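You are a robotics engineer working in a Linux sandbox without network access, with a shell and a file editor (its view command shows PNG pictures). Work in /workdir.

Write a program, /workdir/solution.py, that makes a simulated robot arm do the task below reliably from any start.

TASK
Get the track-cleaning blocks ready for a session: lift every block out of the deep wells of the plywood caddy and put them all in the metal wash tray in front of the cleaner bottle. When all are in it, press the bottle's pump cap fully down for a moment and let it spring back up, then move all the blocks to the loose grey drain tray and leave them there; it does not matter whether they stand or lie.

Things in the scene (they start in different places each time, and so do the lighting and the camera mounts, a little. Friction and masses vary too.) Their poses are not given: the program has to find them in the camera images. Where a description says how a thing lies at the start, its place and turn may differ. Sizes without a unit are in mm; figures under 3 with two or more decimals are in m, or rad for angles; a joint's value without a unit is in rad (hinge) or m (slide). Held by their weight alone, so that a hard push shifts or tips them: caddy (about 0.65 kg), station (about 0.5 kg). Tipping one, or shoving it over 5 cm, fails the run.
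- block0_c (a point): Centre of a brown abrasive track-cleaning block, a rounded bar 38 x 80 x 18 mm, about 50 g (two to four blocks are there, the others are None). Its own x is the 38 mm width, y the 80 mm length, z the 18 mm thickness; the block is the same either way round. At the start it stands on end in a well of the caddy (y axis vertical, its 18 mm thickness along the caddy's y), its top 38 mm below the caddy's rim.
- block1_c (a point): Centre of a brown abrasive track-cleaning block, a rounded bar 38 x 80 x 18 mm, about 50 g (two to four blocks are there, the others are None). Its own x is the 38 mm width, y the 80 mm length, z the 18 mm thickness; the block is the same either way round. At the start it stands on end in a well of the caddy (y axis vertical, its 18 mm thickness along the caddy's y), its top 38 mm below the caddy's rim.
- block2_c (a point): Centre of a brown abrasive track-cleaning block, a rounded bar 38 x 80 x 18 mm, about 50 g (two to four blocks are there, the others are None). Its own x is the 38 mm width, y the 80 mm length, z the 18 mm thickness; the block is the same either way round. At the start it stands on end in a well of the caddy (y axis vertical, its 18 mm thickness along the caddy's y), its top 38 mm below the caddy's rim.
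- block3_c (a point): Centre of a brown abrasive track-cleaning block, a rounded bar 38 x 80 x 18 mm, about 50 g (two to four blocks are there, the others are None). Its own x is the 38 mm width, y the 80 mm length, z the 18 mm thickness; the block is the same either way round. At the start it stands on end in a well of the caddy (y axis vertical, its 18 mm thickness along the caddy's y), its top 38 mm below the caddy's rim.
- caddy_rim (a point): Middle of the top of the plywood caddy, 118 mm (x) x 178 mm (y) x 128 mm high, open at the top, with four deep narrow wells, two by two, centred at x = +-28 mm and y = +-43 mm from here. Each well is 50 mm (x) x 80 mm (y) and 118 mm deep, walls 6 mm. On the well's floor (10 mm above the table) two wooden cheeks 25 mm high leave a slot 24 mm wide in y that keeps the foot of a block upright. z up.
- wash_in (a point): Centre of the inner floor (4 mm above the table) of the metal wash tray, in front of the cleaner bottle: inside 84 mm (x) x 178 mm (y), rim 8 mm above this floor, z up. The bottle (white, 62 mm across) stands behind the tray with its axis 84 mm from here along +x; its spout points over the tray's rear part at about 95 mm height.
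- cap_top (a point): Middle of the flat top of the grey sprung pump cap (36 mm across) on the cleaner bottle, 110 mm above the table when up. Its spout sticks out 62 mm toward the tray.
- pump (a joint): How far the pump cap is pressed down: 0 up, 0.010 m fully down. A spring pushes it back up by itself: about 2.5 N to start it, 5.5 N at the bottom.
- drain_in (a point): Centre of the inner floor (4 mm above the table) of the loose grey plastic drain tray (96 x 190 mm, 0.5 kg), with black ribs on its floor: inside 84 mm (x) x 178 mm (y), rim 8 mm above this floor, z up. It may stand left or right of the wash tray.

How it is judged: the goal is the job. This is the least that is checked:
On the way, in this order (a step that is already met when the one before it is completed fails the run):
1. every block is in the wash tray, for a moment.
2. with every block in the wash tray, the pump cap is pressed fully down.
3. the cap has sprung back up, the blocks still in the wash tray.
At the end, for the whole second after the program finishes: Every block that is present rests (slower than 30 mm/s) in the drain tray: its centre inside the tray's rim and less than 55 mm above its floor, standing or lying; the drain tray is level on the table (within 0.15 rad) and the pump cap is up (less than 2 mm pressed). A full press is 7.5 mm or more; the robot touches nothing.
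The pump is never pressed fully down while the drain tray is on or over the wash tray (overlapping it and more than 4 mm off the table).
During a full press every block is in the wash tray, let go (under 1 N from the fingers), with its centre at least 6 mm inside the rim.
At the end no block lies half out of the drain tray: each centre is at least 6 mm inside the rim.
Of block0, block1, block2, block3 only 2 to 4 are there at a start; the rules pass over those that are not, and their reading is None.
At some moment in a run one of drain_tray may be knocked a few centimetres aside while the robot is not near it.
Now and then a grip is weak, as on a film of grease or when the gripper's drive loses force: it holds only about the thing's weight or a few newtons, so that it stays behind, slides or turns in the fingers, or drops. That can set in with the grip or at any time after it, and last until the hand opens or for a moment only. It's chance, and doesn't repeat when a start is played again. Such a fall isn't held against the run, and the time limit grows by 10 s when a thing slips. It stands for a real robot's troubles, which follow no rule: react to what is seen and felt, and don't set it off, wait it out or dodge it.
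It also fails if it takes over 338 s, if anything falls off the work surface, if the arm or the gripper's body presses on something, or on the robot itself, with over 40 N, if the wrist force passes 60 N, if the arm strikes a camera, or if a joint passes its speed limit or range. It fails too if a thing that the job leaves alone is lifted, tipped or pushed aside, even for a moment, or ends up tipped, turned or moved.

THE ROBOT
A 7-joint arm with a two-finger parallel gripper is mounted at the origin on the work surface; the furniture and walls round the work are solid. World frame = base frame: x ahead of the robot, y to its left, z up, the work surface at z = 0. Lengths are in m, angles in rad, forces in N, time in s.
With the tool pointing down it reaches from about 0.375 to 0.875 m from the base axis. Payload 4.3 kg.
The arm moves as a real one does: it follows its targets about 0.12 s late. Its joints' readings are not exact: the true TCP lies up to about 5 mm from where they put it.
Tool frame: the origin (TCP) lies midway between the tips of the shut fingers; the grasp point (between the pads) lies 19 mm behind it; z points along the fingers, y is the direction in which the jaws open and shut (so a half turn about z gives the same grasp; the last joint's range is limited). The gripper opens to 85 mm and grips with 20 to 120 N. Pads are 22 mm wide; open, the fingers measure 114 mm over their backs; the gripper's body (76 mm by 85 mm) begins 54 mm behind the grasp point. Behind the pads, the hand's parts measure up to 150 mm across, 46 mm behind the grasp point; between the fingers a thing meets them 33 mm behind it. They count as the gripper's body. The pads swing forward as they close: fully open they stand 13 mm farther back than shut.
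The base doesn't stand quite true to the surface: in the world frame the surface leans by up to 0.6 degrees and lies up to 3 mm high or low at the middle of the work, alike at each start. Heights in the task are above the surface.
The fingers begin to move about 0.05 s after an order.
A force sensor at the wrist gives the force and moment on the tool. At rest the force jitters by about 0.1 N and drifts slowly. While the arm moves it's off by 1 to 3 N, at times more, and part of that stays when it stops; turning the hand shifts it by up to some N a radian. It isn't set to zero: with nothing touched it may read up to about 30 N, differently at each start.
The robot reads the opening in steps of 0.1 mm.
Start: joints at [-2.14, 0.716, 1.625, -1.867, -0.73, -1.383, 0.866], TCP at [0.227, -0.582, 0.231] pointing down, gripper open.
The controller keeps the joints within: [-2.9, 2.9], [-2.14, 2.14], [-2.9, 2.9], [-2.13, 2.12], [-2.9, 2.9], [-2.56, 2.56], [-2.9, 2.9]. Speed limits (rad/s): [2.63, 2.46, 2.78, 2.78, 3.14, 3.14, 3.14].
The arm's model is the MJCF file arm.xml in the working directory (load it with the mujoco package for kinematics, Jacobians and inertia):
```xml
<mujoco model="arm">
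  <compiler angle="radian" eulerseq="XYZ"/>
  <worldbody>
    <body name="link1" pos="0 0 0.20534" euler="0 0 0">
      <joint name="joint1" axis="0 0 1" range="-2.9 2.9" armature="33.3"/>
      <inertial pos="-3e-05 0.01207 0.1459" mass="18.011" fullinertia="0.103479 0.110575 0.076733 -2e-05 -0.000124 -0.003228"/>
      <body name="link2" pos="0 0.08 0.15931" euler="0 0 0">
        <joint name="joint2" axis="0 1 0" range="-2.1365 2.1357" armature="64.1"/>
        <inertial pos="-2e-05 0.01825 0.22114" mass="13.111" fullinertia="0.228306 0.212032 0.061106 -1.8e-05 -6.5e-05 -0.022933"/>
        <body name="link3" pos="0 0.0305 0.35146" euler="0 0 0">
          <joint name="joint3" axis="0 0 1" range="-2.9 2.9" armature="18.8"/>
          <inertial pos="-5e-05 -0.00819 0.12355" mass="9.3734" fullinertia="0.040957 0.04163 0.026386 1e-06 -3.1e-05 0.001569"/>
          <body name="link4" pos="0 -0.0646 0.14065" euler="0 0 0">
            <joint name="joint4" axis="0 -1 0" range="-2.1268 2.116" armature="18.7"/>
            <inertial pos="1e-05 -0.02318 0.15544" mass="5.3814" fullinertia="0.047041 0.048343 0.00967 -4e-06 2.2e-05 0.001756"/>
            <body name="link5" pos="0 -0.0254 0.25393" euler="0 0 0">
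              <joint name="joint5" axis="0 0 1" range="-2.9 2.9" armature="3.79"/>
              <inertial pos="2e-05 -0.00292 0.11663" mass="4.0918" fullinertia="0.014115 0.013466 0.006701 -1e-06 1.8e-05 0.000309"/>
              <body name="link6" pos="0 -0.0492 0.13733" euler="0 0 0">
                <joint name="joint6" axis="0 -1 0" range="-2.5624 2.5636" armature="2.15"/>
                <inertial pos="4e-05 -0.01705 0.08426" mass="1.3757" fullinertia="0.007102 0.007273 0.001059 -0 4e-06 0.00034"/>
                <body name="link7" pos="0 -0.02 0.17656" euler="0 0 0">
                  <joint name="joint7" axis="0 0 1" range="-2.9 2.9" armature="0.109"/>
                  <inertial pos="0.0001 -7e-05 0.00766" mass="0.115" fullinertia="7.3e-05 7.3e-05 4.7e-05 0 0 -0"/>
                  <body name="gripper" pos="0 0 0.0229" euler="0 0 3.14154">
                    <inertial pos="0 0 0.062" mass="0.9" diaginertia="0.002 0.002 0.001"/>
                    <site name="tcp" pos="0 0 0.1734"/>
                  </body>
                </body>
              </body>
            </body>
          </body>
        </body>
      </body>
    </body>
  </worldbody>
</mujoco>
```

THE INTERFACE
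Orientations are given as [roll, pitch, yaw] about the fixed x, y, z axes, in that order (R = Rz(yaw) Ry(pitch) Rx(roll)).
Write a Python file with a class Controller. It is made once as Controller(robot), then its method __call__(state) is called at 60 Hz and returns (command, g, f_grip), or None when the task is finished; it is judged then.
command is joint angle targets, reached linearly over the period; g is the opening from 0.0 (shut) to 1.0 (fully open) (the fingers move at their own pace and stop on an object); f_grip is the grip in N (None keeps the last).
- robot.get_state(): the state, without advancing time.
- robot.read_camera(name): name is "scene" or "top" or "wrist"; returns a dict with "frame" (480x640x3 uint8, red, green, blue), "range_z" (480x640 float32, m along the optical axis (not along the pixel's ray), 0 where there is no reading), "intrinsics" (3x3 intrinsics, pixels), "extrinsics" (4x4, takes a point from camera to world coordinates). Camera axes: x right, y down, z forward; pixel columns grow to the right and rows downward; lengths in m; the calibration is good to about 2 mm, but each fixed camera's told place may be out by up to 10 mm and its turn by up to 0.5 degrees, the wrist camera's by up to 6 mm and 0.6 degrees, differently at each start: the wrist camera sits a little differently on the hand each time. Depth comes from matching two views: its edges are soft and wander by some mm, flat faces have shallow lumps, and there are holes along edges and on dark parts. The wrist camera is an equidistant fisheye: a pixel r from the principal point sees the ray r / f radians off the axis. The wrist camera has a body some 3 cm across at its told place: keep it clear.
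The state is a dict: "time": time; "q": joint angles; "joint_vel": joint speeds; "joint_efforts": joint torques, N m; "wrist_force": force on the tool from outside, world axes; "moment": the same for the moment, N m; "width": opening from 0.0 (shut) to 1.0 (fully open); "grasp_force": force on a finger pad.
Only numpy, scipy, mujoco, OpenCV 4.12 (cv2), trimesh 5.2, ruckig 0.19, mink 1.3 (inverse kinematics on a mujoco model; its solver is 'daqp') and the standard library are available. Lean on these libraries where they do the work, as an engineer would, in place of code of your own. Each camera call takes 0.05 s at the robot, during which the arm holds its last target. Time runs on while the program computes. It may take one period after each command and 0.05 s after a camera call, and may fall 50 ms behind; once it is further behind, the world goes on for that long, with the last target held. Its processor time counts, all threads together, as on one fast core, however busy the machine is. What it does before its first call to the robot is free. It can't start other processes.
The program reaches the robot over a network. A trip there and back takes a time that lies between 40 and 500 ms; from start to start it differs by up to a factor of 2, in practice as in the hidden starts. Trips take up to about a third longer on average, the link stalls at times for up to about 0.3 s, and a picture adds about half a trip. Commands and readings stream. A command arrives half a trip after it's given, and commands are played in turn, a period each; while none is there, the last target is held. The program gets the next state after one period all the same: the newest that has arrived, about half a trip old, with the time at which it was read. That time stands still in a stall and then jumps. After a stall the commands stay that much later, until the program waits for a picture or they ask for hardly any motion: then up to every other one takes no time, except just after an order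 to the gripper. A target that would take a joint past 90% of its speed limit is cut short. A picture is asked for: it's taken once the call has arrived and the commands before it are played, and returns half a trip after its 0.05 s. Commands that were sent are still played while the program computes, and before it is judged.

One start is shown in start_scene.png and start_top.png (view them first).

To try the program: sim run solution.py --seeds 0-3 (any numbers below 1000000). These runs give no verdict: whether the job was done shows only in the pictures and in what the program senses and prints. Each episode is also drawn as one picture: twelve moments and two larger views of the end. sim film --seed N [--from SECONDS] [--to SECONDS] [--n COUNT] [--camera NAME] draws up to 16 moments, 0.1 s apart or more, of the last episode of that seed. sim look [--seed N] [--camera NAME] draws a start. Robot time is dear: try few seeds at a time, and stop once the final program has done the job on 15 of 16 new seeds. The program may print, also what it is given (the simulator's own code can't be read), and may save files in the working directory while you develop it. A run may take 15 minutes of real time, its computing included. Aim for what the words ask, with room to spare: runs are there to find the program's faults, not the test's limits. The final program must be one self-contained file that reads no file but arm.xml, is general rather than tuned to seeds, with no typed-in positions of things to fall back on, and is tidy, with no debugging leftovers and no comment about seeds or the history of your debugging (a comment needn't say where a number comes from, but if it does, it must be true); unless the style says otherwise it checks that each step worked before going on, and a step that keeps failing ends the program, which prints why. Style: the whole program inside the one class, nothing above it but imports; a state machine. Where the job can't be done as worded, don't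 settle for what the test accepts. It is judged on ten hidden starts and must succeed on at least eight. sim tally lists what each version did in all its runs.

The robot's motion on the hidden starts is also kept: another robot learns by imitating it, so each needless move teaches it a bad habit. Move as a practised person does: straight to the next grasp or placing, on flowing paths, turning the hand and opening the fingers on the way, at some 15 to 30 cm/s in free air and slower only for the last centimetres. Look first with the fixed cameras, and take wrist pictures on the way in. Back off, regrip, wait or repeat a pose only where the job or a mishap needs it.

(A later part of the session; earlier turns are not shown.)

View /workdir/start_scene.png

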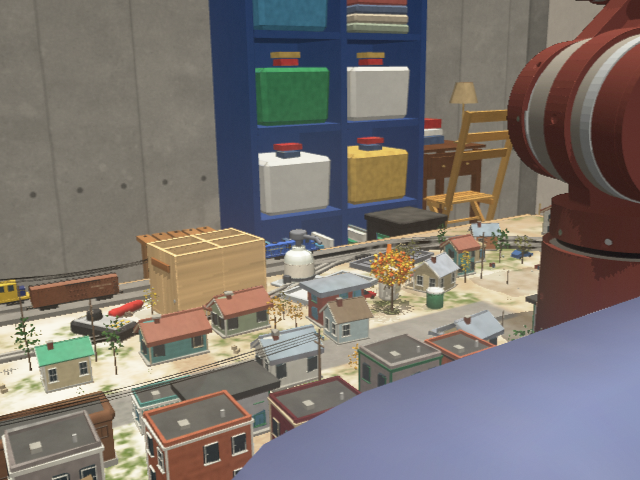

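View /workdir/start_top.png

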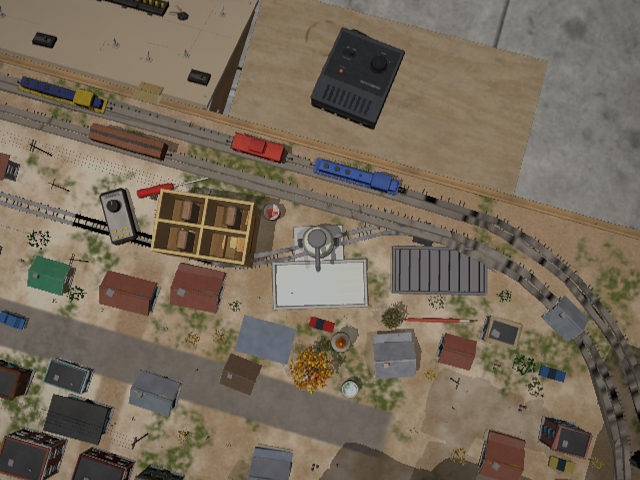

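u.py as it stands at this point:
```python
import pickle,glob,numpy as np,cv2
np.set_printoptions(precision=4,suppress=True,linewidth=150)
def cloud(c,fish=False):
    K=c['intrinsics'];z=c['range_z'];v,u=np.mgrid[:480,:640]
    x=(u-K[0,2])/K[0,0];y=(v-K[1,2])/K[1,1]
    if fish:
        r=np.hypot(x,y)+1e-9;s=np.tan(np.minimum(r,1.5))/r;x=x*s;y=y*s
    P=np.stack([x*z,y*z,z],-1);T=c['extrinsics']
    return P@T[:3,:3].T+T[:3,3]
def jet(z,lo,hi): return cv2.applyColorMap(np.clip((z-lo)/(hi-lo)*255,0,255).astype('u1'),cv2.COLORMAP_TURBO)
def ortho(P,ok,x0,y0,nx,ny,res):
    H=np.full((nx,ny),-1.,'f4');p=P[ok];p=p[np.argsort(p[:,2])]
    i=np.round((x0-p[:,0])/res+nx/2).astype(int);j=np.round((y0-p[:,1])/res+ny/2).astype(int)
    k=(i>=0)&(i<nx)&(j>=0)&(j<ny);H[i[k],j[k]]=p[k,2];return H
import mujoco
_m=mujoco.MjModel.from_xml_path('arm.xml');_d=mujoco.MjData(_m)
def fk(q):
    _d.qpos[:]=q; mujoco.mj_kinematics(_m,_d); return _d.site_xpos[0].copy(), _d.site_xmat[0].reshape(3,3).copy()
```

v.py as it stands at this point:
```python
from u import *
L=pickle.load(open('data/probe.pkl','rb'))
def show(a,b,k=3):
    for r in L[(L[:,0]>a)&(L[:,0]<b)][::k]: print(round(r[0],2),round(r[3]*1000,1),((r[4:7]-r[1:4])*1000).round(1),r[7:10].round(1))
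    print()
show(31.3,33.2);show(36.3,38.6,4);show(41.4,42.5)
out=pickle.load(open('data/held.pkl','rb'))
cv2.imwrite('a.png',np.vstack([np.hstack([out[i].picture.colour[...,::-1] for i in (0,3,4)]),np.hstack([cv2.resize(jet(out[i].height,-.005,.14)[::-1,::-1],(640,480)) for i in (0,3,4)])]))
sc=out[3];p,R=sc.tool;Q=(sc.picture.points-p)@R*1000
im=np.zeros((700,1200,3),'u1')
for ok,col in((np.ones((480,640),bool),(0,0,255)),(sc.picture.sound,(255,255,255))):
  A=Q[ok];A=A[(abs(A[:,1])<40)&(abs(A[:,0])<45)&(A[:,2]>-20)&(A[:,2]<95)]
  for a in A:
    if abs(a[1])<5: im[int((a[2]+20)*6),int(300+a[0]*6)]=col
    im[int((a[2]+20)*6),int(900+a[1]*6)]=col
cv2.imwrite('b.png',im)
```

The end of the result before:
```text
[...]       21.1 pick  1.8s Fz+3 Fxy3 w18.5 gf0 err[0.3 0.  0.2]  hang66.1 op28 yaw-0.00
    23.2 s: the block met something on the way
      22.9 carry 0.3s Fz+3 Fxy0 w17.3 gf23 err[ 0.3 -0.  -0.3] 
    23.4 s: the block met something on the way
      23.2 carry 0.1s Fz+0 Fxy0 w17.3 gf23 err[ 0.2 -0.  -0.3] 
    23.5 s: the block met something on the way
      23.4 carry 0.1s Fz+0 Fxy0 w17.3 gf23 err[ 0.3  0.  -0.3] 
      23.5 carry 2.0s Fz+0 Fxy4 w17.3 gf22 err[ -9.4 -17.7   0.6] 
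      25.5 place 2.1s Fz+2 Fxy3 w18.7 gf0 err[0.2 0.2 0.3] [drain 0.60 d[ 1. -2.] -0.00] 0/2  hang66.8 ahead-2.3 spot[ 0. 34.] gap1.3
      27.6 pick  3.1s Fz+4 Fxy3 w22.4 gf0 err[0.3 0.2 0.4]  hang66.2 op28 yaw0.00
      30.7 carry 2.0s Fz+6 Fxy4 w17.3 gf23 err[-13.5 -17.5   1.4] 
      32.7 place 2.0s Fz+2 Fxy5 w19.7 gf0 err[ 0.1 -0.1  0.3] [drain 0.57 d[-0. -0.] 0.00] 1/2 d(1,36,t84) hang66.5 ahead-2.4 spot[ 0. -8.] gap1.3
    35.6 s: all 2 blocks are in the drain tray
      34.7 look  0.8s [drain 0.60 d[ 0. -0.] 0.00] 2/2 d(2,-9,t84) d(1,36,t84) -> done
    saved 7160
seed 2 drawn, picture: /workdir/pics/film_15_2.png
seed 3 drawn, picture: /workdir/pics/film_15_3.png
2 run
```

```bash
cd /workdir; cat > v.py <<'E'
from u import *
sh,L,snap,bg=pickle.load(open('data/run_1432.pkl','rb'))
def show(a,b,k=3):
    for r in L[(L[:,0]>a)&(L[:,0]<b)][::k]: print(round(r[0],2),(r[1:4]*1000).round(1),(r[4:7]*1000).round(1),r[7:10].round(1),round(r[10]*1e3,1),round(r[11]))
    print()
show(18.3,22.2,4);show(23.4,28.6,10)
E
python v.py; sim film --seed 2 --from 18.4 --to 22 --n 12 --camera top
```

View /workdir/pics/film_15_2.png

```text
18.4 [531.4 -38.  169.6] [532.1 -38.1 171.2] [-0.1 -1.6 -7. ] 27.0 0
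18.46 [532.9 -38.2 169.5] [531.6 -38.1 170.4] [ 0.  -1.2 -6.9] 27.0 0
18.54 [537.8 -38.8 169.3] [530.8 -38.1 169. ] [-0.2 -1.2 -7.9] 22.2 0
18.61 [546.7 -39.8 168.8] [530.1 -38.2 168.1] [-0.6 -1.7 -7.6] 12.6 0
18.67 [559.6 -41.4 168.2] [530.4 -38.4 167.6] [-0.6 -2.  -7.5] 3.8 0
18.73 [576.1 -43.3 167.4] [534.3 -39.  167.8] [-0.4 -0.9 -7.5] 0.0 0
18.81 [593.5 -45.3 166.5] [544.9 -40.2 168.5] [-0.1 -1.2 -6.6] 0.0 0
18.88 [607.8 -47.  164.8] [558.3 -41.6 168.6] [-0.7 -1.7 -8.6] 0.0 0
18.93 [618.  -48.2 160.7] [572.1 -43.2 168.1] [-0.7 -0.5 -7.3] 0.0 0
18.97 [624.8 -49.  153.8] [580.6 -44.2 167.5] [-0.1 -0.6 -8.2] 0.0 0
18.97 [628.6 -49.5 143.8] [580.6 -44.2 167.5] [-0.1 -0.6 -8.2] 0.0 0
18.97 [629.8 -49.6 132.1] [580.6 -44.2 167.5] [-0.1 -0.6 -8.2] 0.0 0
19.21 [629.9 -49.6 122.6] [621.6 -48.8 156.8] [ 0.1 -1.7 -8. ] 0.0 0
19.27 [629.9 -49.6 115.7] [620.7 -48.8 156.1] [-0.8 -2.1 -7.1] 0.0 0
19.34 [629.9 -49.6 110.8] [620.4 -48.8 154.9] [-0.8 -1.9 -6.2] 0.0 0
19.41 [629.9 -49.6 107.2] [622.2 -48.8 149.4] [-1.2 -1.3 -7.5] 0.0 0
19.48 [629.9 -49.6 104.7] [627.5 -48.8 139.2] [-0.6 -1.7 -6.2] 0.0 0
19.54 [629.9 -49.6 102.9] [631.4 -48.9 127.2] [ 0.8 -1.2 -8.1] 0.0 0
19.6 [629.9 -49.6 101.7] [632.2 -49.1 118. ] [ 0.2 -2.9 -8.4] 0.0 0
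19.68 [629.9 -49.6 100.9] [630.7 -49.4 109.4] [ 1.2 -2.1 -5.2] 0.0 2
19.74 [629.9 -49.6 100.5] [629.6 -49.5 105.3] [ 0.8 -1.4 -4.3] -0.0 2
19.81 [629.9 -49.6 100.3] [629.5 -49.5 103.8] [ 0.4 -1.5 -3.4] -0.0 2
19.88 [629.9 -49.6 100.3] [629.6 -49.5 103.2] [-2.2 -1.4 -3.2] -0.0 2
19.94 [629.9 -49.6 100.3] [630.  -49.5 103. ] [-2.  -1.3 -3.4] -0.0 2
19.99 [629.9 -49.6 100.3] [630.5 -49.5 103. ] [-2.  -1.9 -3.1] -0.0 2
20.07 [629.9 -49.6 100.3] [630.9 -49.5 102.6] [-1.8 -1.6 -2.8] -0.0 2
20.13 [629.9 -49.6 100.3] [630.8 -49.5 102. ] [ 0.1 -1.7 -3. ] -0.0 2
20.21 [629.9 -49.6 100.3] [630.8 -49.5 101.4] [ 1.2 -1.5 -2.9] -0.0 2
20.27 [629.9 -49.6 100.3] [630.7 -49.5 101. ] [ 1.8 -1.4 -2.9] -0.0 2
20.33 [629.9 -49.6 100.3] [630.6 -49.5 100.7] [ 1.8 -1.9 -2.5] -0.0 2
20.41 [629.9 -49.6 100.1] [630.4 -49.5 100.6] [ 1.8 -1.7 -2.6] -0.0 2
20.47 [629.9 -49.6 100. ] [630.3 -49.5 100.5] [ 1.6 -1.5 -2.5] -0.0 2
20.54 [629.9 -49.6  99.8] [630.2 -49.5 100.4] [ 1.9 -1.7 -2.6] -0.0 2
20.61 [629.9 -49.6  99.6] [630.1 -49.5 100.3] [ 1.8 -1.4 -2.4] -0.0 2
20.68 [629.9 -49.6  99.4] [630.  -49.5 100.1] [ 1.8 -1.4 -2.4] -0.0 2
20.73 [629.9 -49.6  99.2] [629.9 -49.5  99.9] [ 1.7 -1.6 -2.4] -0.0 3
20.8 [629.9 -49.6  99.1] [629.7 -49.5  99.7] [ 1.3 -1.6 -0.6] -0.0 3
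20.88 [629.9 -49.6  99.7] [629.8 -49.5  99.5] [-1.5 -1.3 10.3] 0.0 9
20.93 [629.9 -49.6 102.7] [629.8 -49.5  99.5] [-1.3 -1.2 11.2] 0.0 9
21.0 [629.9 -49.6 109.7] [629.8 -49.5  99.5] [-1.5 -1.3 11.3] 0.0 9
21.08 [629.9 -49.6 120.7] [629.8 -49.5  99.5] [-1.4 -1.3 11.2] 0.0 9
21.14 [629.3 -49.8 134.1] [629.7 -49.5  99.9] [ 2.3 -2.1 -3.3] 0.0 2
21.2 [626.6 -50.7 145.8] [627.8 -49.5 102.3] [ 1.1 -1.1 -4.1] -0.0 2
21.28 [621.1 -52.4 154. ] [623.4 -49.5 110.6] [-1.4  1.  -8.6] 0.5 0
21.34 [612.4 -55.1 159.6] [621.8 -49.5 123.1] [-0.6 -0.9 -7.3] 9.5 0
21.39 [599.9 -59.1 162.6] [622.2 -49.8 133.8] [ 0.3 -1.1 -7.9] 16.9 0
21.46 [583.7 -64.2 164.4] [622.9 -51.  147.7] [-0.4 -2.2 -7. ] 26.2 0
21.53 [566.7 -69.5 166.1] [620.3 -53.7 160.4] [ 1.9 -1.6 -6.4] 27.0 0
21.59 [552.  -74.2 167.6] [610.7 -56.9 165.7] [-0.5 -2.9 -6.3] 27.0 0
21.66 [541.  -77.6 168.7] [595.1 -61.6 167.7] [-1.3 -1.4 -5.4] 27.0 0
21.73 [533.9 -79.8 169.4] [574.  -67.6 167.9] [-0.8 -2.2 -5. ] 27.0 0
21.81 [530.5 -80.9 169.7] [553.4 -73.2 168.7] [-1.  -4.2 -8.7] 27.0 0
21.88 [529.8 -81.1 169.8] [540.1 -77.1 170.3] [-0.1 -4.3 -5.9] 27.0 0
22.1 [529.7 -81.1 169.5] [530.5 -81.5 172.5] [-0.  -2.  -6.9] 27.0 0
22.17 [529.7 -81.1 167.2] [530.2 -81.5 171.3] [-0.5 -1.9 -6.5] 27.0 0

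23.42 [528.4 -79.9  70. ] [528.9 -79.7  70.7] [-0.2 -1.4 -7.1] 28.2 0
23.58 [528.4 -79.9  70. ] [528.7 -79.7  70.2] [-0.3 -1.9 -7. ] 24.6 0
23.74 [528.4 -79.9  70.2] [528.7 -79.6  70.3] [-1.  -1.2  6.3] 17.3 22
23.92 [528.4 -79.9  70.6] [528.7 -79.7  70.2] [-1.1 -1.4  6.1] 17.3 22
24.07 [528.4 -79.9  70.6] [528.7 -79.7  70.3] [-1.1 -1.3  6. ] 17.3 22
24.24 [528.4 -79.9  73.1] [528.7 -79.7  70.3] [-1.1 -1.2  6. ] 17.3 22
24.41 [528.4 -79.9  95.6] [528.7 -79.7  70.3] [-1.1 -1.4  6. ] 17.3 22
24.58 [528.4 -79.9 139. ] [523.6 -79.3  77.2] [ 0.2 -2.6 -9.3] 17.3 20
24.75 [528.7 -81.3 184.6] [521.2 -79.3 114.9] [ -0.6  -1.8 -10.1] 17.3 20
24.91 [531.3 -96.3 213.6] [524.6 -79.5 162.6] [-0.9  0.2 -7.9] 17.3 20
25.06 [ 537.3 -130.4  222.8] [527.8 -82.3 200.3] [-1.6 -0.5 -7.3] 17.3 20
25.25 [ 545.3 -175.8  220.4] [ 534.  -107.8  222.3] [ 0.6 -3.1 -8.6] 17.3 20
25.41 [ 553.3 -221.3  217.7] [ 537.4 -133.4  222.6] [-1.   0.5 -8.1] 17.3 20
25.58 [ 561.3 -266.8  214.9] [ 544.4 -178.5  218.8] [-0.7 -2.6 -6.7] 17.3 20
25.75 [ 569.3 -312.3  212.2] [ 552.8 -227.6  215.1] [ 1.7 -2.7 -6.6] 17.3 20
25.9 [ 577.3 -357.8  209.4] [ 559.8 -268.4  212.6] [-0.3 -2.5 -8.3] 17.6 14
26.08 [ 584.1 -396.1  207.1] [ 568.7 -318.2  209.6] [-0.9 -2.  -5.6] 17.6 14
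26.25 [ 586.7 -411.2  206.2] [ 576.8 -363.4  206.7] [-1.4 -2.5 -7.5] 17.6 14
26.72 [ 587.3 -411.1  206. ] [ 585.8 -412.3  204. ] [-0.3 -1.8 -7.9] 17.6 14
26.88 [ 588.4 -408.8  195. ] [ 586.2 -412.4  206.5] [-0.5 -2.1 -7.8] 17.6 14
27.04 [ 588.4 -408.8  164.3] [ 589.1 -410.   204.4] [-0.6 -0.8 -6.6] 17.6 14
27.22 [ 588.4 -408.8  130.9] [ 590.6 -409.3  175.6] [ 1.2 -1.9 -9.9] 17.6 14
27.38 [ 588.4 -408.8   99.7] [ 588.3 -407.9  138.3] [-1.7 -0.4 -8.4] 17.6 14
27.54 [ 588.4 -408.8   82.7] [ 588.4 -408.   107.4] [-0.2 -1.6 -8.5] 17.6 14
27.71 [ 588.4 -408.8   75.3] [ 587.7 -407.6   84.7] [ 0.  -1.3 -7.6] 17.6 14
27.88 [ 588.4 -408.8   72.3] [ 588.9 -408.4   76.7] [-0.6 -1.9 -7.7] 17.6 14
28.04 [ 588.4 -408.8   71.6] [ 589.1 -409.    74.4] [-0.1 -2.2 -7.8] 17.6 14
28.22 [ 588.4 -408.8   71.6] [ 588.7 -408.8   72.5] [-0.1 -2.1 -7.6] 17.6 14
28.36 [ 588.4 -408.8   71.6] [ 588.6 -408.7   72. ] [-0.3 -1.7 -7.6] 17.6 14
28.55 [ 588.4 -408.8   74.2] [ 588.6 -408.7   71.9] [-0.3 -1.7 -7. ] 25.9 0

picture: /workdir/pics/part_0_2.png
```

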